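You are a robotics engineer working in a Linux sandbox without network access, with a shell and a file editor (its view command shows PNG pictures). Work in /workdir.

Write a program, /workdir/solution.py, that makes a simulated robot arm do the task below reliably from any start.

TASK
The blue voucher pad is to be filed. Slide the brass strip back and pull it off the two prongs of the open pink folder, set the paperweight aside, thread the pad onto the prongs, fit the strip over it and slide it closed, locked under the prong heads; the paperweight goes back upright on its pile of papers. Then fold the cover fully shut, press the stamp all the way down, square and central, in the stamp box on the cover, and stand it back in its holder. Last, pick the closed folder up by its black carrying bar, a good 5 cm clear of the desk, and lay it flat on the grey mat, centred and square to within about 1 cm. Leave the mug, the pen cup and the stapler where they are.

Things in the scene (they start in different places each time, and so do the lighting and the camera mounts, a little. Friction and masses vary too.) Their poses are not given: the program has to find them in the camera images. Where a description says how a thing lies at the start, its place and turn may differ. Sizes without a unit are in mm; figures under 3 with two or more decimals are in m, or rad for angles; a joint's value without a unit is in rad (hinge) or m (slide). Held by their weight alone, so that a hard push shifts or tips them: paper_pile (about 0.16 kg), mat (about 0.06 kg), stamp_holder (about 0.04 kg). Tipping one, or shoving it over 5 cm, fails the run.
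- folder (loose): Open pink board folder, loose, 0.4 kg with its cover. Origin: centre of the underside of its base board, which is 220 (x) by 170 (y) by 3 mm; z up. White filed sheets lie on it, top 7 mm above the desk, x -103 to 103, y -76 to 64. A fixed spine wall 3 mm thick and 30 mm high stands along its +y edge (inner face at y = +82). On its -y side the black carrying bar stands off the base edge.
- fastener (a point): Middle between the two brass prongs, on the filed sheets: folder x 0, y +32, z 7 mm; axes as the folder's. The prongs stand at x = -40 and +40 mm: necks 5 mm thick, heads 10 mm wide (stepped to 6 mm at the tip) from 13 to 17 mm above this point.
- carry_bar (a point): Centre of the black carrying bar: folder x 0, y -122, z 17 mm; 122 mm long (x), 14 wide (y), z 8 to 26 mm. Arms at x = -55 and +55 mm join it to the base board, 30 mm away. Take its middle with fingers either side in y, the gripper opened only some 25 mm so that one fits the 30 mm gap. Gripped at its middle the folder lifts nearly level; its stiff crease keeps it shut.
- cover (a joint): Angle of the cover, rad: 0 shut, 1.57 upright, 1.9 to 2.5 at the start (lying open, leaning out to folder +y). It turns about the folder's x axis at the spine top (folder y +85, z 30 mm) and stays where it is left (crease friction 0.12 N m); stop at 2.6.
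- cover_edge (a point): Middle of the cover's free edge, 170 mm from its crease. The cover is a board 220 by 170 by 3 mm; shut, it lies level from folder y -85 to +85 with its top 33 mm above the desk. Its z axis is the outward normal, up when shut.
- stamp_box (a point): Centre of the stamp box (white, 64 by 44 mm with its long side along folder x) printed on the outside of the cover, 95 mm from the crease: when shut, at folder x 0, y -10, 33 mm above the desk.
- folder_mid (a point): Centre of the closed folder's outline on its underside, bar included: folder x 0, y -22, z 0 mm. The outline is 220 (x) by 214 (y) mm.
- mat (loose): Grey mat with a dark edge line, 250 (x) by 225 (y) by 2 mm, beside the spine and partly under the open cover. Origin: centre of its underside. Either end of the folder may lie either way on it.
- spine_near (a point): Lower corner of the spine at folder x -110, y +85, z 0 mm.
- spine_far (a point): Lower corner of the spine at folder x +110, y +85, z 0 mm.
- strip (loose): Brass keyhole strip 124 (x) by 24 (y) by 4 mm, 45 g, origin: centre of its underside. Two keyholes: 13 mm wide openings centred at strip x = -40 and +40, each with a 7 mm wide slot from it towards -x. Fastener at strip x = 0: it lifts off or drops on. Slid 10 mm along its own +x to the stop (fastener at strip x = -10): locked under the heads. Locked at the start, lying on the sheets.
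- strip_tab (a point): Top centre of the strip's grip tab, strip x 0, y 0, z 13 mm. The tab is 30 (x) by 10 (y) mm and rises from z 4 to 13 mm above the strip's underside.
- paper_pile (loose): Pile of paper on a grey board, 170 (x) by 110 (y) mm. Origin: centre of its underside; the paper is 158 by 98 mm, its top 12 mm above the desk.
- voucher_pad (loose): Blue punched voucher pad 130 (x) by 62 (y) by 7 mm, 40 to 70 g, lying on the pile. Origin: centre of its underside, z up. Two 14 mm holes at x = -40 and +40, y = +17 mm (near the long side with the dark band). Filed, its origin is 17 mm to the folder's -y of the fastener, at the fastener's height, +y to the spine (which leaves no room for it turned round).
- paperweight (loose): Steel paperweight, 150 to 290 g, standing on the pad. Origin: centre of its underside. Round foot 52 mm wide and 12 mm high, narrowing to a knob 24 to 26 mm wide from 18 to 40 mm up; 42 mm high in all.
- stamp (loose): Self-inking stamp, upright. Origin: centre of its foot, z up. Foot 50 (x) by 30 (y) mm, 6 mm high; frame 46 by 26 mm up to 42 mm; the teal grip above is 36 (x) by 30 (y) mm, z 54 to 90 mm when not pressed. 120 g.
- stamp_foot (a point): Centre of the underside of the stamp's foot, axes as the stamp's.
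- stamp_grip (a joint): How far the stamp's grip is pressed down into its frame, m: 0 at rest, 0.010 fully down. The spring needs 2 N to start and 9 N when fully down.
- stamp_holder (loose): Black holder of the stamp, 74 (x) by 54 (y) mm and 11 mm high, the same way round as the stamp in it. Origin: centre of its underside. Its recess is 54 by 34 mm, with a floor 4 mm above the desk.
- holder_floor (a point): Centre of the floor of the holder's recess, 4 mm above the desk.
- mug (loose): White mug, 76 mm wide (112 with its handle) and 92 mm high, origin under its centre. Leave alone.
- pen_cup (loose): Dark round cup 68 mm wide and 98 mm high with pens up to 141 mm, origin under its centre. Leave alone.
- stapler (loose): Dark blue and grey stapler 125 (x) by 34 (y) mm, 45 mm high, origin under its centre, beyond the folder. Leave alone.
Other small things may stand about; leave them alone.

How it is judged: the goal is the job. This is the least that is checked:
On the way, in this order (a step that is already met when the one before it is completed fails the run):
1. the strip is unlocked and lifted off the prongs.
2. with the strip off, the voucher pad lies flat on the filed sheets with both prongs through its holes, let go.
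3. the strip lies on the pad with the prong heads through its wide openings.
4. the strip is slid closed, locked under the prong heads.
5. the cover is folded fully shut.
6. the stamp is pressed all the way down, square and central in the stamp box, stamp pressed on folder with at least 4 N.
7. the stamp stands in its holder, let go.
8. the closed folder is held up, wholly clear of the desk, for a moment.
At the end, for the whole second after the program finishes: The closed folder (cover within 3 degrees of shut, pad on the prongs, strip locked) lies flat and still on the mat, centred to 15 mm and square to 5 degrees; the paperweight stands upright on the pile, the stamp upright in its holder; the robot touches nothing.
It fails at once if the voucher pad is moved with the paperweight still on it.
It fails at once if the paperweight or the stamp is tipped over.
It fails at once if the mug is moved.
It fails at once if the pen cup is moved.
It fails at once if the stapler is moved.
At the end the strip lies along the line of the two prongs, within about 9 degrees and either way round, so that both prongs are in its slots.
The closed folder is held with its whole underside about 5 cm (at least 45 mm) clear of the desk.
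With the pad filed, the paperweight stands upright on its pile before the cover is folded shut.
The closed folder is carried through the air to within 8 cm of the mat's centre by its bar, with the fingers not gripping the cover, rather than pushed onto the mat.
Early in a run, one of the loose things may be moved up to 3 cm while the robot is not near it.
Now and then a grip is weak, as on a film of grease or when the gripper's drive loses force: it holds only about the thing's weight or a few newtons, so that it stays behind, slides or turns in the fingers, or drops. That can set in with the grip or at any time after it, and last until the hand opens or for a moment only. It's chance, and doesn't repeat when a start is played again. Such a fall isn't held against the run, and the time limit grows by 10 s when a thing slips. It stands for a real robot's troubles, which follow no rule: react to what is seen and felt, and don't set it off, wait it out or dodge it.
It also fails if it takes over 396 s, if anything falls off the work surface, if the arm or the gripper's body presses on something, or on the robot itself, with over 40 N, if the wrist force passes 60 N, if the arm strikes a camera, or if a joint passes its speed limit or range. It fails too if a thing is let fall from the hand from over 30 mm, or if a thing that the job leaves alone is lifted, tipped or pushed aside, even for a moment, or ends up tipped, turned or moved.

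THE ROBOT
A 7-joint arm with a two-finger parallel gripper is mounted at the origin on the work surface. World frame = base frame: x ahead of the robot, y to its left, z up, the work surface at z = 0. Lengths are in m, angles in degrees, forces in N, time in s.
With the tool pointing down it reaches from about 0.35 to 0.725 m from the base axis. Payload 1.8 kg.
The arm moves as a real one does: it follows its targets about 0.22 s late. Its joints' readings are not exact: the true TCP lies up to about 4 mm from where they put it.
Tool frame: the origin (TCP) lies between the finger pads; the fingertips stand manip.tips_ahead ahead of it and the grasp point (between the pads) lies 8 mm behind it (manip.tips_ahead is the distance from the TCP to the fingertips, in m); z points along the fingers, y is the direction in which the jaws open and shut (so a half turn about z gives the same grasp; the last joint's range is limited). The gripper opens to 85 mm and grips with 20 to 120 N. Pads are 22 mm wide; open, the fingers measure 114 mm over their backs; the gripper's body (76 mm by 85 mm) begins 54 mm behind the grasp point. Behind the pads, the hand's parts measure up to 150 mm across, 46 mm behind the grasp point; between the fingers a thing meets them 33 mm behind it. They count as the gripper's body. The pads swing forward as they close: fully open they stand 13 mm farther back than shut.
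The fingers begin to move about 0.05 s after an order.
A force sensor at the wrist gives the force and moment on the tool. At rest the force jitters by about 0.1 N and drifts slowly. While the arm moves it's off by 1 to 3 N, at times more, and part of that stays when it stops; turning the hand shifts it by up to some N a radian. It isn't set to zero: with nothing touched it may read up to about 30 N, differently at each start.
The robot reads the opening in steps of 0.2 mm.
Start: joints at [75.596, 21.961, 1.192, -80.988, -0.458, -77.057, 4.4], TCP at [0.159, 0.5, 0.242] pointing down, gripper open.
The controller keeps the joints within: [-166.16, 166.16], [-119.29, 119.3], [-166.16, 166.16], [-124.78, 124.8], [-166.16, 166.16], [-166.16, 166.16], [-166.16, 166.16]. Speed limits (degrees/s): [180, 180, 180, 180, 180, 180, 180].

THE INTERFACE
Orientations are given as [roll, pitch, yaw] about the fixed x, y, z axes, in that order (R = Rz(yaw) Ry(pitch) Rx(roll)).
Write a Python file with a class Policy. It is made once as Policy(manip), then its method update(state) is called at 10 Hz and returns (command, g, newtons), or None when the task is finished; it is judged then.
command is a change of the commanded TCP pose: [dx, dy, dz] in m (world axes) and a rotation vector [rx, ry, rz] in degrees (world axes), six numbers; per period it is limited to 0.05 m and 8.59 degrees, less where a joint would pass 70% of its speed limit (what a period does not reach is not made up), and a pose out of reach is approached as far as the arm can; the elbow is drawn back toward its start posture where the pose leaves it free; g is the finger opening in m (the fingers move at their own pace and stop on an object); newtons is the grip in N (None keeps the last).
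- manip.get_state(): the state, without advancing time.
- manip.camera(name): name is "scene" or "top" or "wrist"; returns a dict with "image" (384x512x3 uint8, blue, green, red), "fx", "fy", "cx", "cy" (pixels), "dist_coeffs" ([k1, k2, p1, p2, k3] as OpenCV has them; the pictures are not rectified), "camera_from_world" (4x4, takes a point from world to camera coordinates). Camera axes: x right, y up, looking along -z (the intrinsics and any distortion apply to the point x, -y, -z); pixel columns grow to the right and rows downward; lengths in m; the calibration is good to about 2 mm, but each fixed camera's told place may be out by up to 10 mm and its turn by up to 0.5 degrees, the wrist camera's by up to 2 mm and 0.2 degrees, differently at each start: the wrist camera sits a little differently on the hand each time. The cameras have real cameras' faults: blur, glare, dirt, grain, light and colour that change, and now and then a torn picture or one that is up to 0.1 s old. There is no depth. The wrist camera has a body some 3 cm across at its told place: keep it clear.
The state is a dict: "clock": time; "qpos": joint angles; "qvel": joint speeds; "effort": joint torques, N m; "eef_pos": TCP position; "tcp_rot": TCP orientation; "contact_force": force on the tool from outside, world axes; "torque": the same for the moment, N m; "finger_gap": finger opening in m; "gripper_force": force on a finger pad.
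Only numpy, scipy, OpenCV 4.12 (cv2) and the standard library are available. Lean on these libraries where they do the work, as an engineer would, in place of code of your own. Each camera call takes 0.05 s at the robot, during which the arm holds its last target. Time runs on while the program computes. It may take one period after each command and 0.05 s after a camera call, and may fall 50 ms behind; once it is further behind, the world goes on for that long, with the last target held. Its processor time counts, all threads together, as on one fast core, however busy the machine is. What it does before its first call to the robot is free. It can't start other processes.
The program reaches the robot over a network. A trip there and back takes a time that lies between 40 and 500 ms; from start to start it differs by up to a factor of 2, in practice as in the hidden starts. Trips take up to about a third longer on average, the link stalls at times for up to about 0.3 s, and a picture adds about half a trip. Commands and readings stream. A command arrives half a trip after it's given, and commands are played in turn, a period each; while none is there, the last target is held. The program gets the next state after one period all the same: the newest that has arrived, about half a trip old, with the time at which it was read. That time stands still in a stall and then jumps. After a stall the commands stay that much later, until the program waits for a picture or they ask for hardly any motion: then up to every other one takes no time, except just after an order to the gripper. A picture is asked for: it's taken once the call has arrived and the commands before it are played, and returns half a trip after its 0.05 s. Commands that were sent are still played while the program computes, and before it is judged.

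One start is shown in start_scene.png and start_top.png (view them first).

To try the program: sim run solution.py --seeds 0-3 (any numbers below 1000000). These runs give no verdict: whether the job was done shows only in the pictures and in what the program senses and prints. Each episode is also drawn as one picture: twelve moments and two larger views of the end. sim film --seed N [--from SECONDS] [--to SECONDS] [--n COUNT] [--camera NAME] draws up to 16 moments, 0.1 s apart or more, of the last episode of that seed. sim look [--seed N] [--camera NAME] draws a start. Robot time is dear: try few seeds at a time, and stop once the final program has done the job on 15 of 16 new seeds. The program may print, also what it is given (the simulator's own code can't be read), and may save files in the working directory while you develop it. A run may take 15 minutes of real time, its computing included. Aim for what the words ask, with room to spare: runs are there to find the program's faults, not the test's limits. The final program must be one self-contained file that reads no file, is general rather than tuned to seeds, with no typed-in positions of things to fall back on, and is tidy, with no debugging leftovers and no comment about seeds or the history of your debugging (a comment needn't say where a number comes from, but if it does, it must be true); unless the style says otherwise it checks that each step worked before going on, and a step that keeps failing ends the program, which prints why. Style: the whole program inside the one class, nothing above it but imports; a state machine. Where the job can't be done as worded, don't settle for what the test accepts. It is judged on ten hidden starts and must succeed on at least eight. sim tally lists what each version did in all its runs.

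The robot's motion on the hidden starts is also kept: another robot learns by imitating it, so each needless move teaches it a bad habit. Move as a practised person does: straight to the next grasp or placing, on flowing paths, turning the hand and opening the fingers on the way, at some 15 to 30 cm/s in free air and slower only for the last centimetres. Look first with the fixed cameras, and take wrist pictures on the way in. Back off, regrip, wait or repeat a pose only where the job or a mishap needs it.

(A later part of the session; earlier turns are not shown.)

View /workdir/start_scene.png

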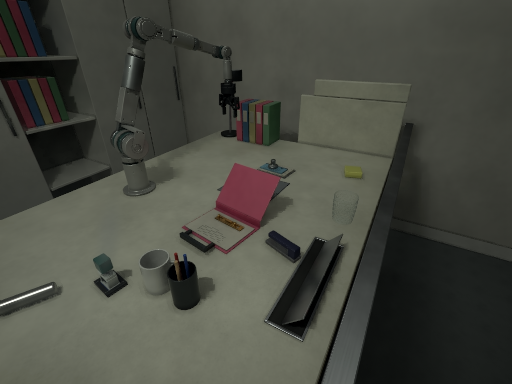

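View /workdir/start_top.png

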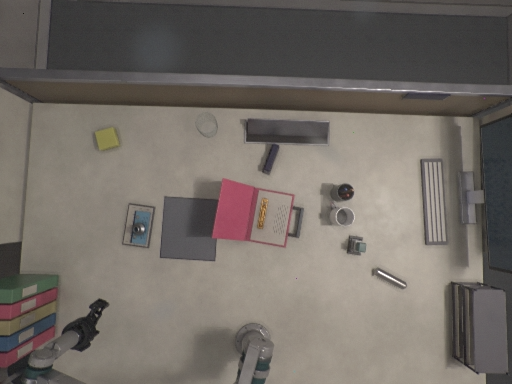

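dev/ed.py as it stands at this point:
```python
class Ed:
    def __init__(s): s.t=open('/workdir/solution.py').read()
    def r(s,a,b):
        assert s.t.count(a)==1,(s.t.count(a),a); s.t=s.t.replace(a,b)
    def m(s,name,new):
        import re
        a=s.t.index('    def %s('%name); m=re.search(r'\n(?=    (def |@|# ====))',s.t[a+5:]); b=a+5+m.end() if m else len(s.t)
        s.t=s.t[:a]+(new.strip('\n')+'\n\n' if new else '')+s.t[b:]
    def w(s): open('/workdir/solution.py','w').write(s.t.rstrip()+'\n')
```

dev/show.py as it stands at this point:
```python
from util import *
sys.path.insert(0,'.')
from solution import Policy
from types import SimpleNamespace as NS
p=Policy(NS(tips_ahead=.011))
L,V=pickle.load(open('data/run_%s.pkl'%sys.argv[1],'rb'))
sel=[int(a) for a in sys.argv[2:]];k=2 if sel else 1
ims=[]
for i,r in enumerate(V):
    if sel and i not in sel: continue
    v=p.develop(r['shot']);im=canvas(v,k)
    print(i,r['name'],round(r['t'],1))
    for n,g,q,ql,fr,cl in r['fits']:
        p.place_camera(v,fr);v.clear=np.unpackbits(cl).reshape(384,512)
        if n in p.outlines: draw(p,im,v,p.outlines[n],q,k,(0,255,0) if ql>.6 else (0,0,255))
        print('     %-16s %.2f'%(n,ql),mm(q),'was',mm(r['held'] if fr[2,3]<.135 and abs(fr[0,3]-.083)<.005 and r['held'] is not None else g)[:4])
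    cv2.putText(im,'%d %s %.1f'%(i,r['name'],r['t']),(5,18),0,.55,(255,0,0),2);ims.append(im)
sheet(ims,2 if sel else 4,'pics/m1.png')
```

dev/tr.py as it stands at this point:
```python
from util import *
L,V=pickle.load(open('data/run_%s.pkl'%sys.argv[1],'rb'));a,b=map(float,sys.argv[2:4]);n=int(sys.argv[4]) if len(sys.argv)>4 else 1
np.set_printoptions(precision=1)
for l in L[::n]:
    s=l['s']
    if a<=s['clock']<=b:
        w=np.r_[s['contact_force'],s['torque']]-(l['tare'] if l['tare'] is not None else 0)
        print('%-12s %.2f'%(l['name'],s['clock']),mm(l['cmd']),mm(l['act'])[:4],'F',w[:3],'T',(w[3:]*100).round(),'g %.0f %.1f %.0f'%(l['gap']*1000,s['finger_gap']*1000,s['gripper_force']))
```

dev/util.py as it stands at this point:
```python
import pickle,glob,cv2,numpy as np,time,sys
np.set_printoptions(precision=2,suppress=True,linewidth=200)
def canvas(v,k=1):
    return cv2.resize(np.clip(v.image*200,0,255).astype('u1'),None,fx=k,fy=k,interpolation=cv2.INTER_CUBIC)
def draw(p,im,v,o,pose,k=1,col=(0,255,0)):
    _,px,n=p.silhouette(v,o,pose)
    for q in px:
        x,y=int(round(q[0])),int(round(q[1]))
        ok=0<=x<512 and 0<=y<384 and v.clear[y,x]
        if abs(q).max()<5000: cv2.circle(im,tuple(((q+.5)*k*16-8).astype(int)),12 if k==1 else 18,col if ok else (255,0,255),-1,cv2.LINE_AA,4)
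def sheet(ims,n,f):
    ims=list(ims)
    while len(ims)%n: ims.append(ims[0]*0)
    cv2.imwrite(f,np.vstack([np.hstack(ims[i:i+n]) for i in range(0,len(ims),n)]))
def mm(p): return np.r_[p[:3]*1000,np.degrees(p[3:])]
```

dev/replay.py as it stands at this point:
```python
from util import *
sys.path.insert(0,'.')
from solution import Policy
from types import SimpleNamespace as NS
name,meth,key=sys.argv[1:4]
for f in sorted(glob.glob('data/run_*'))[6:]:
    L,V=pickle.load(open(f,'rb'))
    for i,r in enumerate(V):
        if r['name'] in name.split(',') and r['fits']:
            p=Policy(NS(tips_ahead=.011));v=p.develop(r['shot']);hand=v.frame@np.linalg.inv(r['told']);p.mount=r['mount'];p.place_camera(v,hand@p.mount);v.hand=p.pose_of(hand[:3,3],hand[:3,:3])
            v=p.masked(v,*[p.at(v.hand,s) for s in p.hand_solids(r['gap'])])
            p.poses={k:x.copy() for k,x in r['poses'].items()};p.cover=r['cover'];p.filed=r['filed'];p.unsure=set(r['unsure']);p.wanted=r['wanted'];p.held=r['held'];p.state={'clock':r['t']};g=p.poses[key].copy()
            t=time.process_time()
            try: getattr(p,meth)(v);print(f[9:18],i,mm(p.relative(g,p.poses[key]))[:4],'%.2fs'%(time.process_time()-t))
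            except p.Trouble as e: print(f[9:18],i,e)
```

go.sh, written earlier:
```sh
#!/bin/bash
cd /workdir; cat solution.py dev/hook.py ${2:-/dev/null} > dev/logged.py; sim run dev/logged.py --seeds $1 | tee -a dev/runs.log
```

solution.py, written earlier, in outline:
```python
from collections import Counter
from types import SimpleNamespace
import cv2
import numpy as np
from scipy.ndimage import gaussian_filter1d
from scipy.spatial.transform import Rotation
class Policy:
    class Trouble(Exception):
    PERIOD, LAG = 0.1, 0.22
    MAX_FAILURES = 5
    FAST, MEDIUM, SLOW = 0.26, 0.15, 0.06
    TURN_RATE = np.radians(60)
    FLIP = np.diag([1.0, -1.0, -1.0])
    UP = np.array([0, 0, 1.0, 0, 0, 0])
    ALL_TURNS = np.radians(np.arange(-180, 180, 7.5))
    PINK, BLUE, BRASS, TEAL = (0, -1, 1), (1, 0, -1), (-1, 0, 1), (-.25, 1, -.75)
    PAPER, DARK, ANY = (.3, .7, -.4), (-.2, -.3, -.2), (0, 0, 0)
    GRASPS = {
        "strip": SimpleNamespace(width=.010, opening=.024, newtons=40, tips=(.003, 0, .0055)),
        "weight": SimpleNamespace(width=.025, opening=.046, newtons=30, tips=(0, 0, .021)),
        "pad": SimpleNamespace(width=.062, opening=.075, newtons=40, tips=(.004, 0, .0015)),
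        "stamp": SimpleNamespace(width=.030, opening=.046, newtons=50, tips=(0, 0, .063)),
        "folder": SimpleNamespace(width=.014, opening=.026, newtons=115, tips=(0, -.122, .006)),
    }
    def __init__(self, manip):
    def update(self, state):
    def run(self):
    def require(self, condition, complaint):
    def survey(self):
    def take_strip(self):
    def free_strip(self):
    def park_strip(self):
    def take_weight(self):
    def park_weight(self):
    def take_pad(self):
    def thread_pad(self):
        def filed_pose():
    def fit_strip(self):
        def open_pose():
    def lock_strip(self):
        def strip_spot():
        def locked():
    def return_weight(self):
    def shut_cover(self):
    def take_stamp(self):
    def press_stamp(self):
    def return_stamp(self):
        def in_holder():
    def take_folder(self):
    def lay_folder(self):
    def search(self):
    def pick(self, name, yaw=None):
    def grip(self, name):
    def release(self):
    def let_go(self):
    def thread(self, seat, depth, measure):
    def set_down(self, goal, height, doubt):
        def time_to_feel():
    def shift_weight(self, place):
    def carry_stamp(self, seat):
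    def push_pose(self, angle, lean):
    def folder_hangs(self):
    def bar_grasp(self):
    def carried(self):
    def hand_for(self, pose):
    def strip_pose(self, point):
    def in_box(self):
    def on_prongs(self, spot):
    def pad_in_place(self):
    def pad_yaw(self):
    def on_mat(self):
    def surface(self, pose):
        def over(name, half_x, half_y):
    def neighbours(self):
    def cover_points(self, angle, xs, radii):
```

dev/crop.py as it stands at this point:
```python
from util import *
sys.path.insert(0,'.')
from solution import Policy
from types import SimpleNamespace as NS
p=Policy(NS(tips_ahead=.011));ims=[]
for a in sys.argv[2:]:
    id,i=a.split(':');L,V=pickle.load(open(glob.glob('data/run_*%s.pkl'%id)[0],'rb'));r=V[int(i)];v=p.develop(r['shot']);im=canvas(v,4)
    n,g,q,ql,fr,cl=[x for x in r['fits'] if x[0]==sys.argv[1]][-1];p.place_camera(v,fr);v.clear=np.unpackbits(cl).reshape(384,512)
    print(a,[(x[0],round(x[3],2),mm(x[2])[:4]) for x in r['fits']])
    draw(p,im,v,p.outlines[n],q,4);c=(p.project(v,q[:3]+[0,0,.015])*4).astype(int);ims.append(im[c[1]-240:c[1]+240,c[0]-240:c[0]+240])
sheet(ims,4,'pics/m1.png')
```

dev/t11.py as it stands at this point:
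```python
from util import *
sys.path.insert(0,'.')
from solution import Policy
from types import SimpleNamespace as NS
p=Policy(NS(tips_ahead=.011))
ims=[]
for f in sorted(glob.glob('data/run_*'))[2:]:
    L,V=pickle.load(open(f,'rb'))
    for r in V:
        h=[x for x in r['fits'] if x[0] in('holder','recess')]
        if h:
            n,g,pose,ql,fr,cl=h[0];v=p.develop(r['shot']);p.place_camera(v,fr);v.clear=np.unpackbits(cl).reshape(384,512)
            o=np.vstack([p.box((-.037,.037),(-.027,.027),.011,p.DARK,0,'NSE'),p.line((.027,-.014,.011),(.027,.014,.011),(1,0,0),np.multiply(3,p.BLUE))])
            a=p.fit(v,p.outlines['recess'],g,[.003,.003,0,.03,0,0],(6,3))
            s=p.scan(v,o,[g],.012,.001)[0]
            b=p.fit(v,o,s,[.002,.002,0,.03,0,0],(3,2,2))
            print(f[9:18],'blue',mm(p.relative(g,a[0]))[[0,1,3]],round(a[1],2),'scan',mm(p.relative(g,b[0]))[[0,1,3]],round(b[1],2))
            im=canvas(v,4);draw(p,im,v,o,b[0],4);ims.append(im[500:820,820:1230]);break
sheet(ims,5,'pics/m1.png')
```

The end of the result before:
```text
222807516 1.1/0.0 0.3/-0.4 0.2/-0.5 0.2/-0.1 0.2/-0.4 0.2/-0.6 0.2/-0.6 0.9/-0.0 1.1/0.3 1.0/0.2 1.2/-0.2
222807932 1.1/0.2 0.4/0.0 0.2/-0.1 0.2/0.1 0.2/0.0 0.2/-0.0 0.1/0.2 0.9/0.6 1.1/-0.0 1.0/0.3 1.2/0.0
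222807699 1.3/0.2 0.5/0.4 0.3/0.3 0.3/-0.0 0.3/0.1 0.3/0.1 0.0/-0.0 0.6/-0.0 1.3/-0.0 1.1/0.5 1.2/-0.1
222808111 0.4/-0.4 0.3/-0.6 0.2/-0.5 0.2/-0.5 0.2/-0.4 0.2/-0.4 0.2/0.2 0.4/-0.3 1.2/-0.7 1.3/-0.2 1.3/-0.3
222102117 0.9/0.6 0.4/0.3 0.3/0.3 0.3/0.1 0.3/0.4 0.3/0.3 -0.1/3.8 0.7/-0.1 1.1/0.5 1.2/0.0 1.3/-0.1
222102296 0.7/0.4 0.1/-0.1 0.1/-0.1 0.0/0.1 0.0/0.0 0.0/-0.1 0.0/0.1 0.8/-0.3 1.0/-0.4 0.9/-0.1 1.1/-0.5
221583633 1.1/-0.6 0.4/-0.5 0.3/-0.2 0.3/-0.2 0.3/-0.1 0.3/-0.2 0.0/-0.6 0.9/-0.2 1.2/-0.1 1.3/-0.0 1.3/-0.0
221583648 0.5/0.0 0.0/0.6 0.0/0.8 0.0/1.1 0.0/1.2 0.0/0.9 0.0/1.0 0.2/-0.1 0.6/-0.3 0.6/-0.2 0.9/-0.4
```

```bash
cd /workdir && cat > dev/e30.py <<'E'
from ed import *
e=Ed()
e.r("self.strip_pose([0, .032, .0137])","self.strip_pose([0, .032, .0134])")
e.r('''        else:
            yield from self.move((over, self.MEDIUM), (goal, self.SLOW))
''','''        else:
            self.gap = grasp.opening
            yield from self.move((over, self.MEDIUM), (goal, self.SLOW))
''')
e.m("calibrate_wrist",'''
    def calibrate_wrist(self):
        """Find where the wrist camera really sits from where it sees the open fingers, if they show clearly."""
        for _ in range(3):
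            view = self.develop(self.manip.camera("wrist"))
            self.sense(self.manip.get_state())
            self.mount = self.told_mount = np.linalg.inv(self.frame_of(self.actual)) @ view.frame
            self.place_camera(view, self.told_mount)
            shift, quality = self.fit(view, self.outlines["fingers"], np.zeros(6), [.002] * 3 + [0] * 3, (8, 5, 3, 3))
            if quality > .8:
                self.mount = self.frame_of(-shift) @ self.told_mount
                return
''')
e.w()
E
python3 dev/e30.py; awk 'length>120{print NR": "$0}' solution.py; md5sum solution.py; dev/go.sh 200-203; dev/go.sh 204-207
```

```text
76b2fe4a2c25f5b53f7bf272f1dc972c  solution.py
seed 200: ran (92.42 s, 0.38 s of it while the program computed)
  peaks (forces smoothed over 0.04 s; joint_speed as a share of its limit): {'wrist_N': 19.92, 'joint_speed': 0.22}
  printed:
    The job is done after 90.7 s.
    WEAK []
    RUN 223280261 survey@0.0 take strip@0.9 free strip@7.1 park strip@9.6 take weight@11.6 park weight@17.7 take pad@20.6 thread pad@23.4 take strip@30.9 fit strip@35.9 lock strip@40.1 take weight@43.0 return weight@49.0 shut cover@53.6 take stamp@59.7 press stamp@65.3 return stamp@70.9 take folder@76.7 lay folder@83.8
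seed 201: ran (95.9 s, 0.45 s of it while the program computed)
  peaks (forces smoothed over 0.04 s; joint_speed as a share of its limit): {'wrist_N': 19.19, 'joint_speed': 0.51}
  printed:
    The job is done after 94.2 s.
    WEAK []
    RUN 223280407 survey@0.0 take strip@0.9 free strip@7.3 park strip@9.9 take weight@12.0 park weight@18.7 take pad@21.6 thread pad@24.5 take strip@32.2 fit strip@36.1 lock strip@40.3 take weight@43.1 return weight@49.9 shut cover@54.6 take stamp@61.9 press stamp@67.1 return stamp@72.8 take folder@78.5 lay folder@85.8
seed 202: ran (104.12 s, 0.33 s of it while the program computed)
  peaks (forces smoothed over 0.04 s; joint_speed as a share of its limit): {'wrist_N': 20.19, 'joint_speed': 0.2}
  printed:
    8.6 s, free strip: the strip has slipped out of the fingers
    The job is done after 102.4 s.
    WEAK [['free strip', 7.2, 14, 2.4]]
    RUN 223280190 survey@0.0 take strip@1.0 free strip@7.1 take strip@9.6 free strip@13.3 park strip@15.5 take weight@17.6 park weight@23.9 take pad@26.8 thread pad@29.7 take strip@37.3 fit strip@41.5 lock strip@45.7 take weight@48.5 return weight@55.2 shut cover@59.9 take stamp@66.2 press stamp@72.2 return stamp@79.3 take folder@86.8 lay folder@94.8
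seed 203: ran (98.38 s, 0.57 s of it while the program computed)
  peaks (forces smoothed over 0.04 s; joint_speed as a share of its limit): {'wrist_N': 18.43, 'joint_speed': 0.25}
  printed:
    The job is done after 96.7 s.
    WEAK [['fit strip', 35.4, 4, 3.6]]
    RUN 223279787 survey@0.0 take strip@0.9 free strip@7.2 park strip@9.7 take weight@11.8 park weight@18.0 take pad@20.7 thread pad@23.5 take strip@31.2 fit strip@35.0 take strip@39.9 lock strip@44.0 take weight@46.9 return weight@53.2 shut cover@57.7 take stamp@64.0 press stamp@69.5 return stamp@75.5 take folder@81.6 lay folder@89.0
seed 200 drawn, picture: /workdir/pics/film_52_200.png
seed 201 drawn, picture: /workdir/pics/film_52_201.png
seed 202 drawn, picture: /workdir/pics/film_52_202.png
seed 203 drawn, picture: /workdir/pics/film_52_203.png
4 run
seed 204: ran (118.49 s, 0.47 s of it while the program computed)
  peaks (forces smoothed over 0.04 s; joint_speed as a share of its limit): {'wrist_N': 20.71, 'joint_speed': 0.29}
  printed:
    8.9 s, free strip: the strip has slipped out of the fingers
    25.7 s, park weight: the weight has slipped out of the fingers
    93.2 s: the stamp caught on the way down
    96.6 s: the stamp caught on the way down
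    The job is done after 116.7 s.
    WEAK [['free strip', 7.6, 12, 3.4]]
    RUN 223649270 survey@0.0 take strip@0.9 free strip@7.5 take strip@9.8 free strip@13.7 park strip@15.9 take weight@17.9 park weight@24.7 take weight@26.7 park weight@30.5 take pad@33.4 thread pad@36.3 take strip@44.4 fit strip@48.6 lock strip@52.8 take weight@55.7 return weight@62.4 shut cover@67.2 take stamp@74.9 press stamp@80.6 return stamp@87.3 take folder@101.0 lay folder@108.5
seed 205: ran (187.97 s, 0.32 s of it while the program computed)
  peaks (forces smoothed over 0.04 s; joint_speed as a share of its limit): {'wrist_N': 17.68, 'joint_speed': 0.41}
  printed:
    78.7 s: the stamp caught on the way down
    81.9 s: the stamp caught on the way down
    85.1 s: the stamp caught on the way down
    86.0 s, return stamp: the stamp does not go down into place
    102.0 s: the stamp caught on the way down
    105.1 s: the stamp caught on the way down
    108.4 s: the stamp caught on the way down
    109.3 s, return stamp: the stamp does not go down into place
    125.3 s: the stamp caught on the way down
    128.4 s: the stamp caught on the way down
    131.7 s: the stamp caught on the way down
    132.6 s, return stamp: the stamp does not go down into place
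    148.6 s: the stamp caught on the way down
    151.8 s: the stamp caught on the way down
    155.0 s: the stamp caught on the way down
    155.9 s, return stamp: the stamp does not go down into place
    171.9 s: the stamp caught on the way down
    175.3 s: the stamp caught on the way down
    178.5 s: the stamp caught on the way down
    179.4 s, return stamp: the stamp does not go down into place
    Stopping: 'return stamp' failed 5 times, last because the stamp does not go down into place.
    WEAK []
    RUN 223649132 survey@0.0 take strip@0.8 free strip@7.4 park strip@9.8 take weight@11.9 park weight@18.7 take pad@21.6 thread pad@24.5 take strip@32.5 fit strip@36.6 lock strip@40.9 take weight@43.7 return weight@50.6 shut cover@55.3 take stamp@62.5 press stamp@68.0 return stamp@73.8 take stamp@93.1 return stamp@97.1 take stamp@116.2 return stamp@120.2 take stamp@139.4 return stamp@143.6 take stamp@162.8 return stamp@166.9
seed 206: ran (98.03 s, 0.5 s of it while the program computed)
  peaks (forces smoothed over 0.04 s; joint_speed as a share of its limit): {'wrist_N': 18.39, 'joint_speed': 0.19}
  printed:
    The job is done after 96.2 s.
    WEAK []
    RUN 223648840 survey@0.0 take strip@1.1 free strip@7.8 park strip@10.3 take weight@12.4 park weight@19.1 take pad@22.1 thread pad@24.9 take strip@33.0 fit strip@37.1 lock strip@41.5 take weight@44.4 return weight@51.1 shut cover@55.7 take stamp@62.8 press stamp@68.7 return stamp@74.6 take folder@80.8 lay folder@88.3
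seed 207: ran (108.73 s, 0.35 s of it while the program computed)
  peaks (forces smoothed over 0.04 s; joint_speed as a share of its limit): {'wrist_N': 18.9, 'joint_speed': 0.27}
  printed:
    9.0 s, free strip: the strip has slipped out of the fingers
    83.6 s: the stamp caught on the way down
    87.1 s: the stamp caught on the way down
    The job is done after 106.8 s.
    WEAK [['free strip', 7.7, 14, 3.5]]
    RUN 223648340 survey@0.0 take strip@0.9 free strip@7.5 take strip@10.1 free strip@13.8 park strip@16.4 take weight@18.4 park weight@24.7 take pad@27.3 thread pad@30.1 take strip@37.5 fit strip@41.7 lock strip@46.2 take weight@49.1 return weight@55.1 shut cover@59.5 take stamp@66.7 press stamp@72.5 return stamp@78.5 take folder@91.5 lay folder@99.2
seed 204 drawn, picture: /workdir/pics/film_56_204.png
seed 205 drawn, picture: /workdir/pics/film_56_205.png
seed 206 drawn, picture: /workdir/pics/film_56_206.png
seed 207 drawn, picture: /workdir/pics/film_56_207.png
4 run
```

```bash
cd /workdir && sed -i "s/ims.append(im\[c\[1\]-240:c\[1\]+240/ims.append(im[c[1]-300:c[1]+180/" dev/crop.py; for i in 223649270 223649132 223648340; do python3 dev/show.py $i | grep -A3 -E "^[0-9]+ (take stamp|return stamp)" | grep -E "holder|stamp  " | head -9 | cut -c1-130; echo; done; python3 - <<'E'
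import pickle,subprocess
a=[]
for id in ('223649270','223649132','223648340','223280261','223280407','223280190','223279787','223648840'):
    L,V=pickle.load(open('/workdir/data/run_%s.pkl'%id,'rb'))
    a+=['%s:%d'%(id,i) for i,r in enumerate(V) if r['name']=='return stamp' and r['fits']][:2]
subprocess.run(['python3','dev/crop.py','holder']+a,stdout=subprocess.DEVNULL);print(a)
E
python3 dev/tr.py 223649132 76 79.5 2 | cut -c1-150
```

View /workdir/pics/m1.png

```text
     stamp in holder  0.76 [ 435.15 -453.51   -0.26    7.39    0.      0.  ] was [ 435.21 -453.18   -0.26    8.17]
     stamp            1.00 [  0.45   0.   -73.52   0.     0.01   0.04] was [  0.35   0.   -73.56   0.  ]
     holder           1.00 [ 430.54 -451.1    -0.26    7.16    0.      0.  ] was [ 431.15 -451.51   -0.26    7.39]
     stamp            1.00 [  0.48   0.   -73.48   0.     0.01   0.04] was [  0.45   0.   -73.52   0.  ]
     holder           0.96 [ 430.42 -450.42   -0.26    6.75    0.      0.  ] was [ 430.54 -450.1    -0.26    7.16]
     stamp            1.00 [  0.48   0.   -73.48   0.     0.01   0.04] was [  0.48   0.   -73.48   0.  ]
     holder           1.00 [ 429.81 -450.38   -0.26    6.32    0.      0.  ] was [ 430.42 -450.42   -0.26    6.75]

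     stamp in holder  0.85 [ 420.1  -393.54   -0.4    13.69    0.      0.  ] was [ 419.32 -393.26   -0.4    14.82]
     stamp            0.81 [  1.2    0.   -73.09   0.    -0.     0.03] was [  0.97   0.   -73.2    0.  ]
     holder           1.00 [ 415.14 -392.55   -0.4    13.61    0.      0.  ] was [ 415.1  -392.54   -0.4    13.69]
     stamp            0.81 [  1.23   0.   -73.01   0.    -0.     0.03] was [  1.2    0.   -73.09   0.  ]
     holder           1.00 [ 414.77 -392.17   -0.4    12.95    0.      0.  ] was [ 415.14 -392.55   -0.4    13.61]
     stamp            0.81 [  1.23   0.   -73.01   0.    -0.     0.03] was [  1.23   0.   -73.01   0.  ]
     holder           1.00 [ 414.23 -392.15   -0.4    12.53    0.      0.  ] was [ 414.77 -392.17   -0.4    12.95]
     stamp            0.88 [ 517.06 -136.72   32.68  -24.94    0.      0.  ] was [ 517.99 -136.87   32.68  -25.31]
     stamp            0.81 [  0.8    0.   -73.6    0.     0.    -0.01] was [ -0.     0.   -73.86   0.  ]

     stamp in holder  0.73 [ 401.88 -231.37    0.14  -14.33    0.      0.  ] was [ 401.75 -231.73    0.14  -14.45]
     stamp            0.81 [  0.21   0.   -73.79   0.    -0.01   0.01] was [  0.39   0.   -73.73   0.  ]
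     holder           1.00 [ 397.96 -229.74    0.14  -14.55    0.      0.  ] was [ 397.88 -230.37    0.14  -14.33]
     stamp            0.81 [  0.22   0.   -73.76   0.    -0.01   0.01] was [  0.21   0.   -73.79   0.  ]
     holder           1.00 [ 396.63 -229.11    0.14  -14.81    0.      0.  ] was [ 396.96 -229.74    0.14  -14.55]
     stamp            0.81 [  0.24   0.   -73.75   0.    -0.01   0.01] was [  0.22   0.   -73.76   0.  ]
     holder           1.00 [ 396.52 -229.09    0.14  -15.03    0.      0.  ] was [ 396.63 -229.11    0.14  -14.81]

['223649270:17', '223649270:18', '223649132:15', '223649132:16', '223648340:16', '223648340:17', '223280261:16', '223280407:15', '223280190:16', '223279787:16', '223648840:15']
return stamp 76.13 [ 419.1 -393.7  112.2   13.7    0.    -0. ] [ 425.6 -370.3  174.8    9.8] F [-1.1 -1.1  1.2] T [ 2. -4.  9.] g 0 29.1 52
return stamp 76.33 [ 419.1 -393.7  111.8   13.7    0.    -0. ] [ 421.9 -388.6  148.5   12.4] F [-0.5 -0.4 -0.3] T [ 4. -6. 10.] g 0 29.1 52
return stamp 76.52 [ 419.1 -393.7  111.8   13.7    0.    -0. ] [ 419.2 -393.6  124.6   13.4] F [-0.6 -0.5  0.4] T [ 6. -6. 12.] g 0 29.1 52
return stamp 76.74 [ 419.1 -393.7  111.5   13.7    0.    -0. ] [ 419.1 -393.9  112.    13.7] F [-0.8 -0.5 -0.6] T [-2.  1.  2.] g 0 29.1 52
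return stamp 77.33 [ 417.1 -393.4  103.1   13.7    0.    -0. ] [ 419.1 -393.7  111.8   13.7] F [ 0.1 -0.2  0.1] T [-1.  1.  1.] g 0 29.1 52
return stamp 77.53 [ 414.5 -392.9   91.9   13.6    0.    -0. ] [ 419.  -393.7  111.7   13.7] F [ 0.3 -0.6 -0. ] T [-1.  0.  0.] g 0 29.1 52
return stamp 77.73 [ 414.  -392.8   86.8   13.6    0.    -0. ] [ 418.1 -393.5  107.4   13.7] F [-1.1 -0.6 -0.3] T [-2. -1.  3.] g 0 29.1 52
return stamp 77.93 [ 414.  -392.8   86.1   13.6    0.    -0. ] [ 415.7 -393.1   97.7   13.6] F [-0.  -0.7 -0.1] T [-2. -0.  2.] g 0 29.1 52
return stamp 78.13 [ 414.  -392.8   83.8   13.6    0.    -0. ] [ 414.1 -392.8   89.8   13.6] F [ 0.3 -0.1 -0.6] T [-2. -2.  1.] g 0 29.1 52
return stamp 78.33 [ 414.  -392.8   80.9   13.6    0.    -0. ] [ 413.9 -392.7   86.9   13.6] F [-0.7 -0.6 -0.3] T [-1.  0.  1.] g 0 29.1 52
return stamp 78.53 [ 414.  -392.8   79.5   13.6    0.    -0. ] [ 413.9 -392.8   85.5   13.6] F [-0.3 -0.5  0. ] T [-1.  1.  2.] g 0 29.1 52
return stamp 78.73 [ 414.  -392.8   79.2   13.6    0.    -0. ] [ 414.1 -392.6   83.5   13.7] F [-0.2 -0.7  3.3] T [-2.  4.  2.] g 0 29.1 52
return stamp 78.93 [ 414.  -392.8   87.9   13.6    0.    -0. ] [ 414.2 -392.6   81.5   13.7] F [-0.1 -0.8  4.4] T [-4. 10.  1.] g 0 29.1 53
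return stamp 79.13 [ 414.  -392.8   99.9   13.6    0.    -0. ] [ 414.1 -392.7   79.9   13.7] F [-0.5 -0.4  5.8] T [-0. 11.  2.] g 0 29.1 53
return stamp 79.34 [ 414.  -392.8  110.5   13.6    0.    -0. ] [ 414.1 -392.7   79.9   13.7] F [ 0.7 -0.9  5.1] T [-10.   0.   1.] g 0 29.1 53
```

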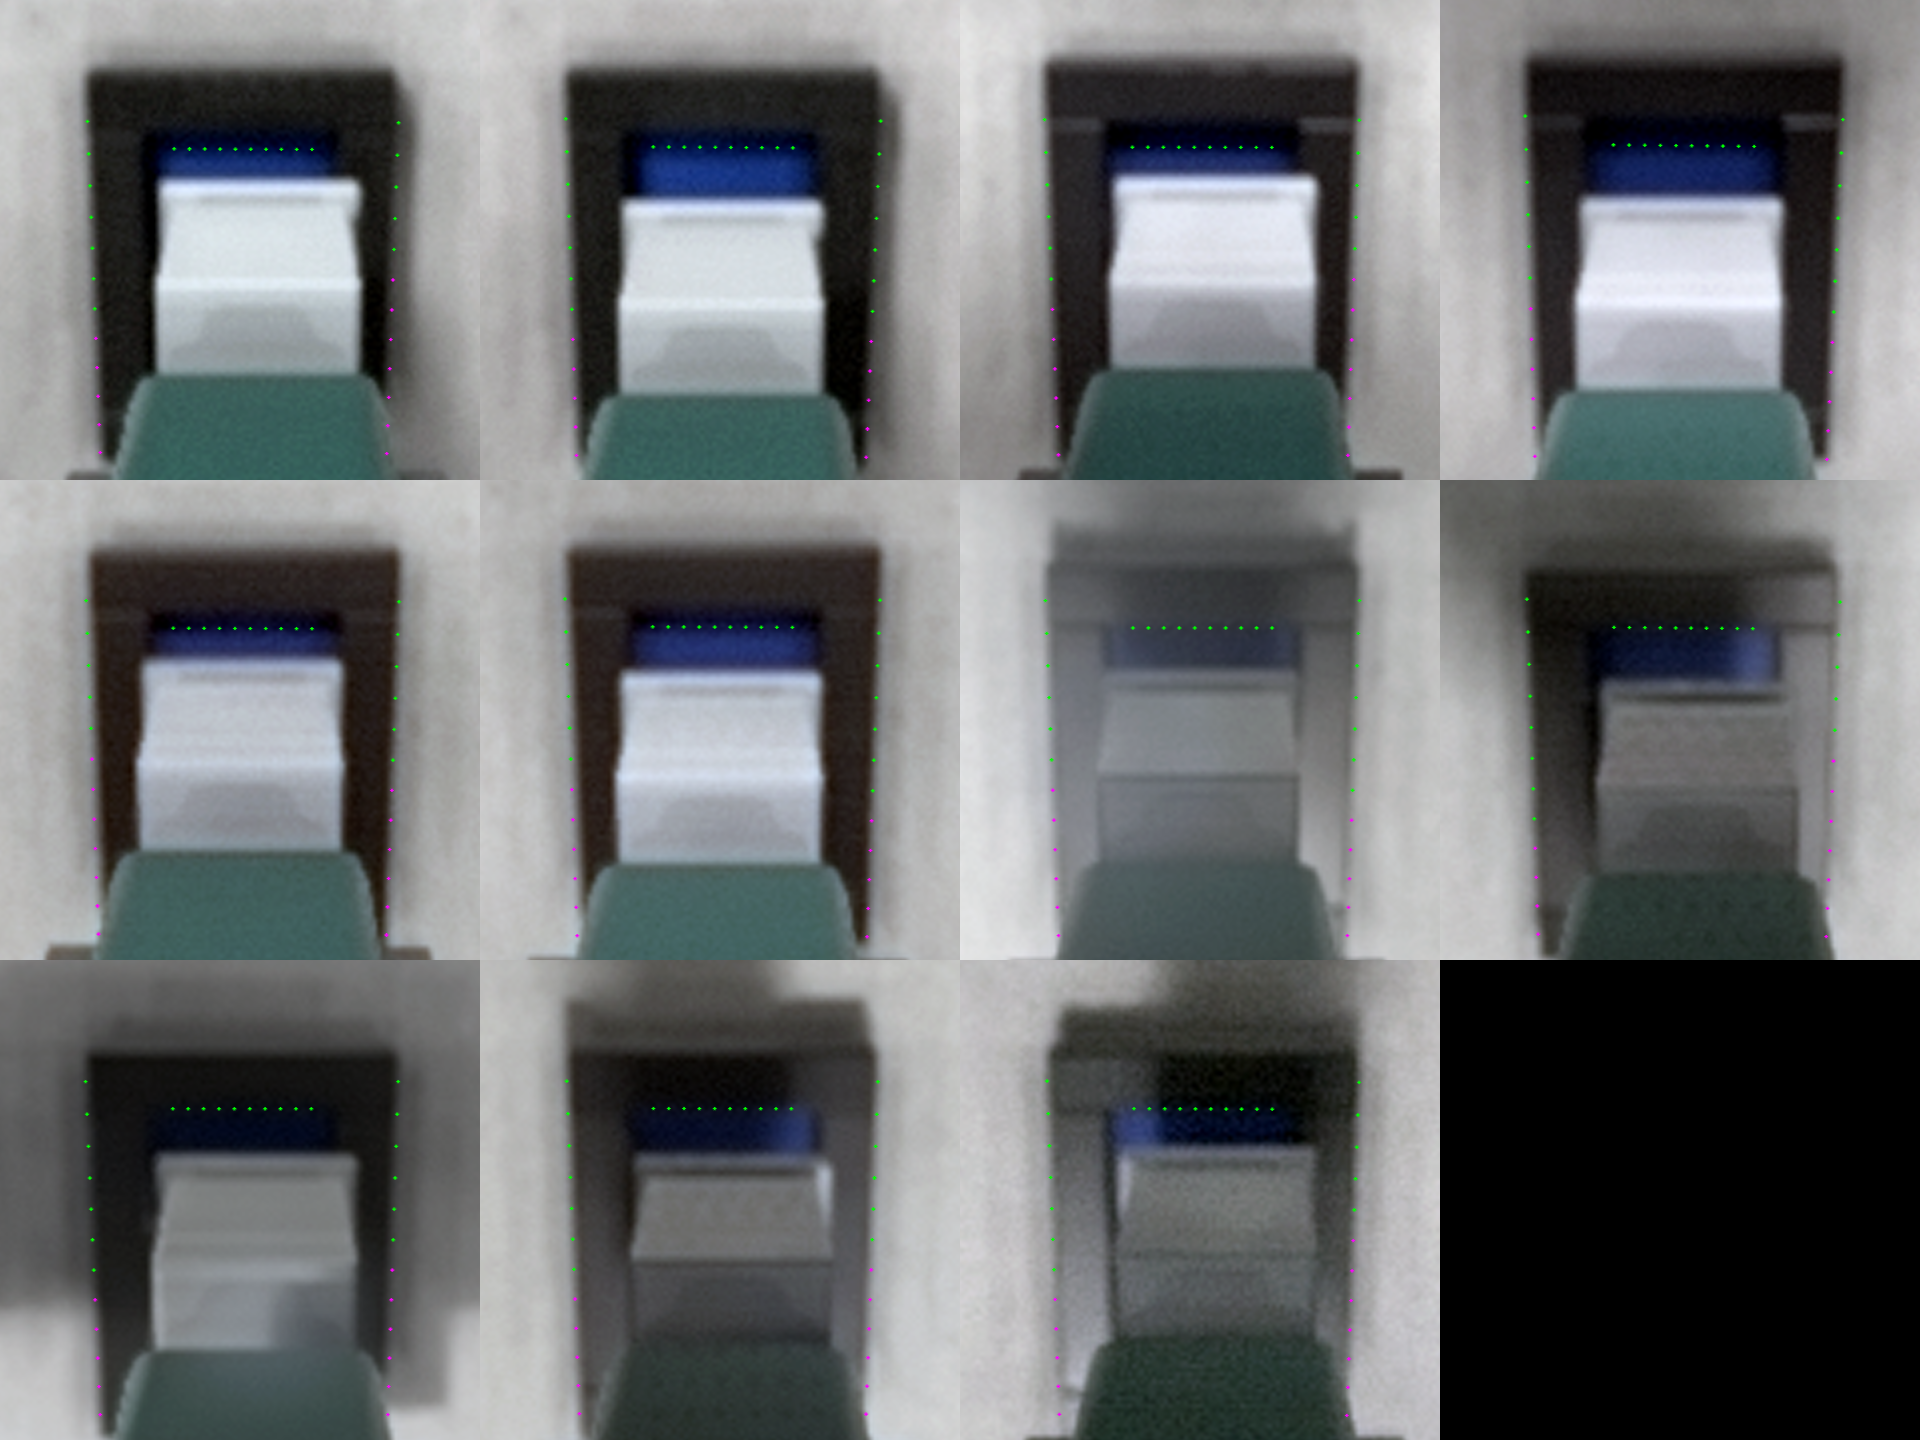

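```bash
cd /workdir && cat > dev/t11.py <<'E'
from util import *
sys.path.insert(0,'.')
from solution import Policy
from types import SimpleNamespace as NS
p=Policy(NS(tips_ahead=.011))
ims=[]
for f in sorted(glob.glob('data/run_*'))[2:]:
    L,V=pickle.load(open(f,'rb'))
    for r in V:
        h=[x for x in r['fits'] if x[0] in('holder','recess')]
        if h:
            n,g,pose,ql,fr,cl=h[0];g=r['poses']['holder'];v=p.develop(r['shot']);p.place_camera(v,fr);v.clear=np.unpackbits(cl).reshape(384,512)
            out=f[9:18]
            for nd,nb,gain,log in ((8,10,3,0),(14,8,2,0),(14,8,1,1)):
                o=np.vstack([p.box((-.037,.037),(-.027,.027),.011,p.DARK,0,'NS'),p.line((.037,-.027,.011),(.037,.027,.011),(1,0,0),p.DARK,count=nd),p.line((.027,-.014,.011),(.027,.014,.011),(1,0,0),np.multiply(gain,p.BLUE),count=nb)])
                w=NS(**{**vars(v),'image':np.log(v.image+.08)*.5}) if log else v
                s=p.scan(w,o,[g],.008,.001)[0]
                b=p.fit(w,o,s,[.002,.002,0,.03,0,0],(3,2,2))
                out+=' | %5.1f %4.1f q%.2f'%(*mm(p.relative(g,b[0]))[:2],b[1])
            print(len(ims),out)
            im=canvas(v,3);draw(p,im,v,o,b[0],3);im=im[350:600,615:925].copy();cv2.putText(im,str(len(ims)),(2,14),0,.5,(0,0,255),1);ims.append(im);break
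sheet(ims,6,'pics/m1.png')
E
python3 dev/t11.py
```

View /workdir/pics/m1.png

```text
0 219306547 |   0.8  1.4 q0.73 |   0.8  1.4 q0.81 |   0.5  1.2 q0.83
1 219306773 |  -1.0  0.1 q0.97 |  -0.8  0.1 q0.97 |  -0.9  0.4 q1.00
2 219306938 |   1.0  1.1 q0.71 |   1.1  1.1 q0.81 |   0.6  0.7 q0.72
3 219307144 |  -2.6  1.7 q0.97 |  -2.6  1.8 q0.97 |  -2.6  1.5 q0.74
4 219920428 |  -2.1  1.9 q0.87 |  -2.1  1.9 q0.86 |  -2.3  1.7 q0.80
5 219920455 |  -0.2  1.3 q0.81 |   1.0  1.2 q0.80 |   0.5  0.7 q0.86
6 219920588 |  -2.1  2.2 q0.71 |  -0.4  2.1 q0.86 |  -0.7  1.6 q0.66
7 220887943 |  -2.1  2.1 q0.97 |  -2.3  2.0 q0.97 |  -2.2  1.7 q0.97
8 220888252 |   0.7  0.8 q1.00 |   0.7  0.8 q1.00 |   0.6  0.8 q0.97
9 220888804 |  -1.3  2.4 q0.97 |  -1.3  2.4 q0.97 |  -1.3  2.1 q0.80
10 220888844 |  -2.1  2.5 q0.97 |   2.2  2.5 q0.75 |   1.9  2.2 q0.57
11 221583633 |  -1.9  2.7 q0.84 |  -1.8  2.7 q0.83 |  -1.8  2.6 q0.91
12 221583648 |  -0.1  2.9 q0.68 |  -0.1  2.9 q0.77 |  -0.4  2.5 q0.89
13 221583693 |   1.8  3.2 q0.84 |   1.8  3.2 q0.86 |   1.4  2.8 q0.97
14 221583714 |  -0.2  2.4 q0.73 |   1.2  2.5 q0.80 |   0.8  2.1 q1.00
15 222102097 |   0.5  2.9 q0.94 |   0.5  2.8 q0.89 |   0.5  2.4 q0.91
16 222102117 |  -0.4  1.3 q0.84 |   0.7  1.6 q0.86 |   0.5  1.2 q0.89
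17 222102296 |  -1.1  0.1 q1.00 |  -1.0  0.1 q1.00 |  -1.3 -0.3 q0.89
18 222807516 |  -0.7  0.2 q0.65 |  -0.7  0.2 q0.74 |  -1.1  0.4 q1.00
19 222807699 |  -0.5  4.5 q1.00 |  -0.5  4.5 q1.00 |  -0.7  4.2 q1.00
20 222807932 |  -0.2  4.3 q0.73 |   1.6  4.3 q0.68 |   1.3  3.8 q0.77
21 222808111 |   0.6  4.0 q0.68 |   0.6  4.0 q0.77 |   0.3  3.8 q0.91
22 223279787 |  -1.5  2.0 q0.97 |  -1.5  2.0 q0.94 |  -1.0  1.8 q0.94
23 223280190 |  -1.5  2.7 q1.00 |  -1.5  2.6 q1.00 |  -1.9  2.2 q0.88
24 223280261 |  -2.0  0.4 q0.94 |  -1.6  0.5 q0.86 |  -1.7  0.5 q0.89
25 223280407 |  -0.5  3.1 q0.94 |  -0.5  3.0 q0.91 |  -0.5  2.7 q0.91
26 223648340 |  -0.3 -0.2 q0.68 |  -0.3  0.6 q0.80 |  -1.2  0.8 q0.74
27 223648840 |  -1.7  2.3 q0.90 |  -1.7  2.3 q0.88 |  -1.3  2.4 q0.91
28 223649132 |   0.7  2.1 q1.00 |   0.9  2.0 q1.00 |   0.0  1.6 q0.77
29 223649270 |  -0.2  2.9 q0.84 |  -0.2  2.9 q0.89 |  -0.9  2.4 q0.91
```

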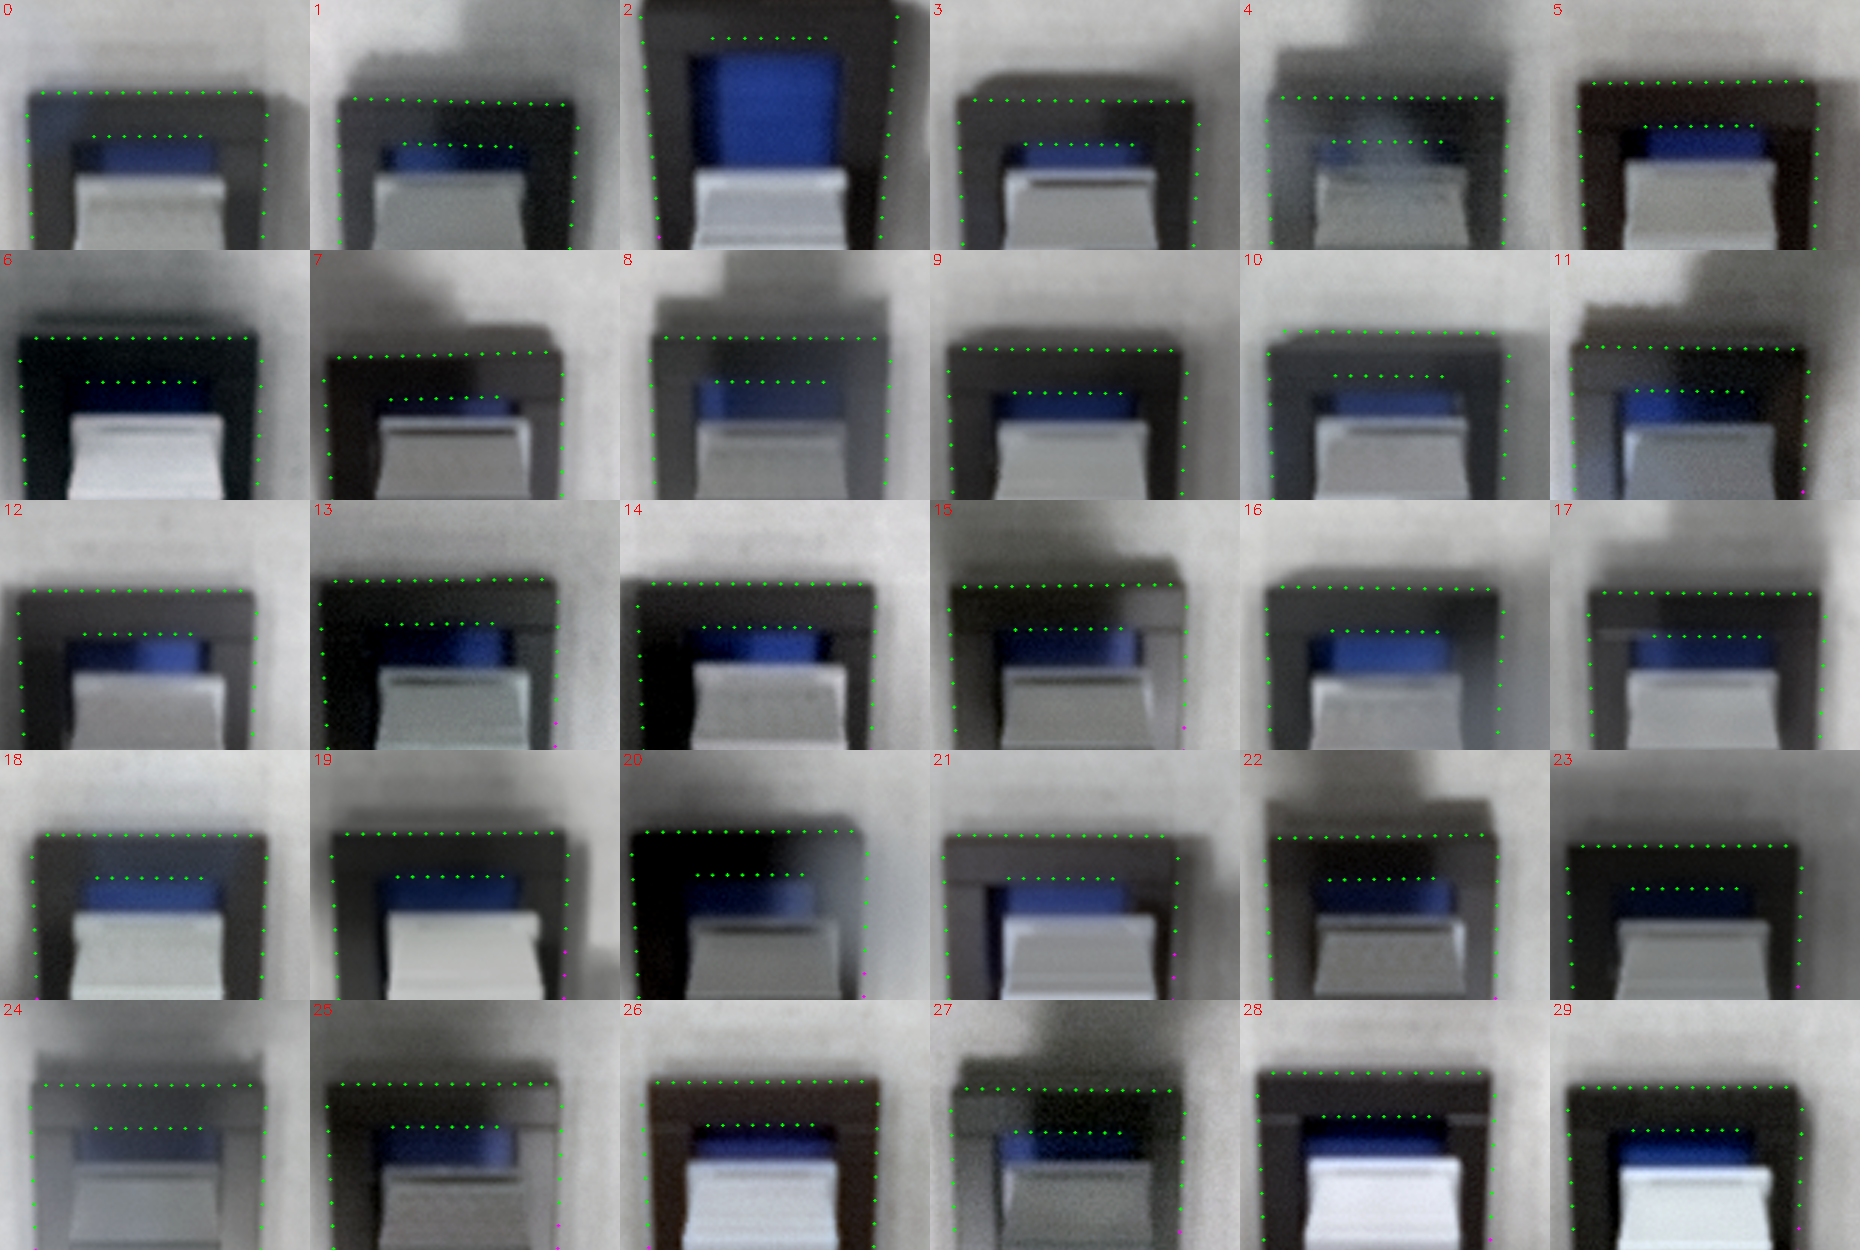

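```bash
cd /workdir && cat > dev/e31.py <<'E'
from ed import *
e=Ed()
e.r('''"holder": np.vstack([holder("NS"), recess]),''','''"holder": np.vstack([holder("NSE"), recess]),''')
e.r('''"""Sight the holder by its sides and by the edge of its blue floor, which no shadow imitates."""''','''"""Sight the holder by its rim and the edge of its blue floor: a shadow displaces one, but seldom both."""''')
e.r('self.see(view, "holder", .005, step=.001)','self.see(view, "holder", .007, step=.001)')
e.r("for aside in (0, -.0015, .0015):","for aside in (0, .002, -.002):")
e.r('''reaches = (3, 2, 2) if view.eye[2] > 1 else (4, 3, 3) if outline in ("weight", "holder") else (8, 5, 3, 3)''','''reaches = (3, 2, 2) if view.eye[2] > 1 or outline in ("weight", "holder") else (8, 5, 3, 3)''')
e.m("carry_stamp",'''
    def carry_stamp(self, seat):
        """Carry the stamp to a little above a seat, easing it out of the light holder if it stands there."""
        in_recess = self.carried()[2] < self.poses["holder"][2] + .011
        yield from self.travel(self.hand_for(seat) + .035 * self.UP, rise=.03, hang=-self.held[2], speed=.2,
                               first=[(self.hand + .014 * self.UP, .025)] if in_recess else [])
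''')
e.r('''    def travel(self, goal, gap=None, rise=0.0, hang=.011, radius=.035, speed=FAST, then=(), avoid_cover=True):
        """Go to a goal by the lowest arch that clears things; the load hangs `hang` under the TCP."""
''','''    def travel(self, goal, gap=None, rise=0.0, hang=.011, radius=.035, speed=FAST, first=(), then=(), avoid_cover=True):
        """Go to a goal by the lowest arch that clears things; the load hangs `hang` under the TCP.

        `first` and `then` are legs to flow through before and after the arch.
        """
''')
e.r("self.move(*legs, *then, gap=gap)","self.move(*first, *legs, *then, gap=gap)")
e.w()
E
python3 dev/e31.py; awk 'length>120{print NR": "$0}' solution.py; python3 dev/replay.py "return stamp" see_stamp_over_holder holder | head -50 | awk '!s[$1]++';  python3 dev/replay.py "take weight,return weight" see_weight weight | grep -v "\["; dev/go.sh 205,207,208,209
```

```text
219920428 19 [-2.18  1.88  0.   -0.04] 0.03s
219920455 15 [-0.03  1.97  0.   -1.55] 0.03s
219920588 16 [-0.33  2.12  0.    0.06] 0.02s
220887943 23 [-2.18  2.05  0.    0.56] 0.02s
220888252 15 [ 0.67  0.76  0.   -0.07] 0.02s
220888804 15 [-1.28  2.42  0.   -0.19] 0.02s
220888844 15 [-2.18  2.52  0.   -0.16] 0.02s
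221583633 15 [-1.86  2.68  0.   -0.09] 0.02s
221583648 16 [-0.11  2.86  0.   -0.08] 0.02s
221583693 15 [1.74 3.2  0.   0.12] 0.02s
221583714 17 [-0.2   2.52  0.   -0.36] 0.02s
222102097 19 [ 0.48  2.94  0.   -0.52] 0.02s
222102117 15 [-0.38  1.25  0.    0.78] 0.02s
222102296 15 [-1.09  0.18  0.   -0.4 ] 0.02s
222807516 16 [-0.68  0.19  0.   -0.16] 0.02s
222807699 16 [-0.51  4.52  0.    0.21] 0.02s
222807932 16 [-0.28  4.21  0.    0.67] 0.02s
222808111 15 [ 0.63  3.99  0.   -0.19] 0.02s
223279787 16 [-1.5   1.98  0.   -0.01] 0.02s
223280190 16 [-1.47  2.63  0.    0.26] 0.02s
223280261 16 [-1.94  0.42  0.    0.23] 0.02s
223280407 15 [-0.5   3.08  0.   -0.5 ] 0.02s
223648340 16 [-0.33  0.45  0.    0.01] 0.02s
223648840 15 [-1.64  2.34  0.   -0.12] 0.02s
223649132 15 [0.72 2.04 0.   0.25] 0.02s
223649270 17 [-0.26  2.91  0.   -0.01] 0.02s
223280261 11 the weight is not to be seen
seed 205: ran (97.65 s, 0.34 s of it while the program computed)
  peaks (forces smoothed over 0.04 s; joint_speed as a share of its limit): {'wrist_N': 18.32, 'joint_speed': 0.42}
  printed:
    The job is done after 95.9 s.
    WEAK []
    RUN 224215146 survey@0.0 take strip@0.8 free strip@7.4 park strip@9.8 take weight@11.9 park weight@18.7 take pad@21.6 thread pad@24.5 take strip@32.5 fit strip@36.6 lock strip@40.9 take weight@43.7 return weight@50.6 shut cover@55.3 take stamp@62.7 press stamp@68.2 return stamp@74.4 take folder@80.3 lay folder@87.5
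seed 207: ran (95.43 s, 0.31 s of it while the program computed)
  peaks (forces smoothed over 0.04 s; joint_speed as a share of its limit): {'wrist_N': 18.31, 'joint_speed': 0.27}
  printed:
    The job is done after 93.6 s.
    WEAK []
    RUN 224215176 survey@0.0 take strip@0.9 free strip@7.4 park strip@9.9 take weight@12.0 park weight@18.3 take pad@20.8 thread pad@23.6 take strip@31.1 fit strip@35.4 lock strip@40.0 take weight@42.9 return weight@48.8 shut cover@53.2 take stamp@60.1 press stamp@66.0 return stamp@72.3 take folder@78.5 lay folder@86.0
seed 208: ran (94.34 s, 0.33 s of it while the program computed)
  peaks (forces smoothed over 0.04 s; joint_speed as a share of its limit): {'wrist_N': 18.21, 'joint_speed': 0.23}
  printed:
    The job is done after 92.5 s.
    WEAK []
    RUN 224215542 survey@0.0 take strip@0.8 free strip@7.0 park strip@9.5 take weight@11.6 park weight@17.9 take pad@20.8 thread pad@23.8 take strip@31.6 fit strip@35.5 lock strip@39.9 take weight@42.8 return weight@48.7 shut cover@53.5 take stamp@60.0 press stamp@65.6 return stamp@71.9 take folder@78.2 lay folder@85.4
seed 209: ran (104.82 s, 0.56 s of it while the program computed)
  peaks (forces smoothed over 0.04 s; joint_speed as a share of its limit): {'wrist_N': 18.37, 'joint_speed': 0.2}
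  printed:
    88.0 s, take folder: the folder has slipped out of the fingers
    The job is done after 102.9 s.
    WEAK []
    RUN 224214816 survey@0.0 take strip@1.1 free strip@7.6 park strip@10.3 take weight@12.4 park weight@18.6 take pad@21.4 thread pad@24.4 take strip@31.8 fit strip@35.9 lock strip@40.4 take weight@43.4 return weight@49.6 shut cover@54.3 take stamp@61.2 press stamp@67.2 return stamp@74.0 take folder@80.9 take folder@88.9 lay folder@95.1
seed 205 drawn, picture: /workdir/pics/film_60_205.png
seed 207 drawn, picture: /workdir/pics/film_60_207.png
seed 208 drawn, picture: /workdir/pics/film_60_208.png
seed 209 drawn, picture: /workdir/pics/film_60_209.png
4 run
```

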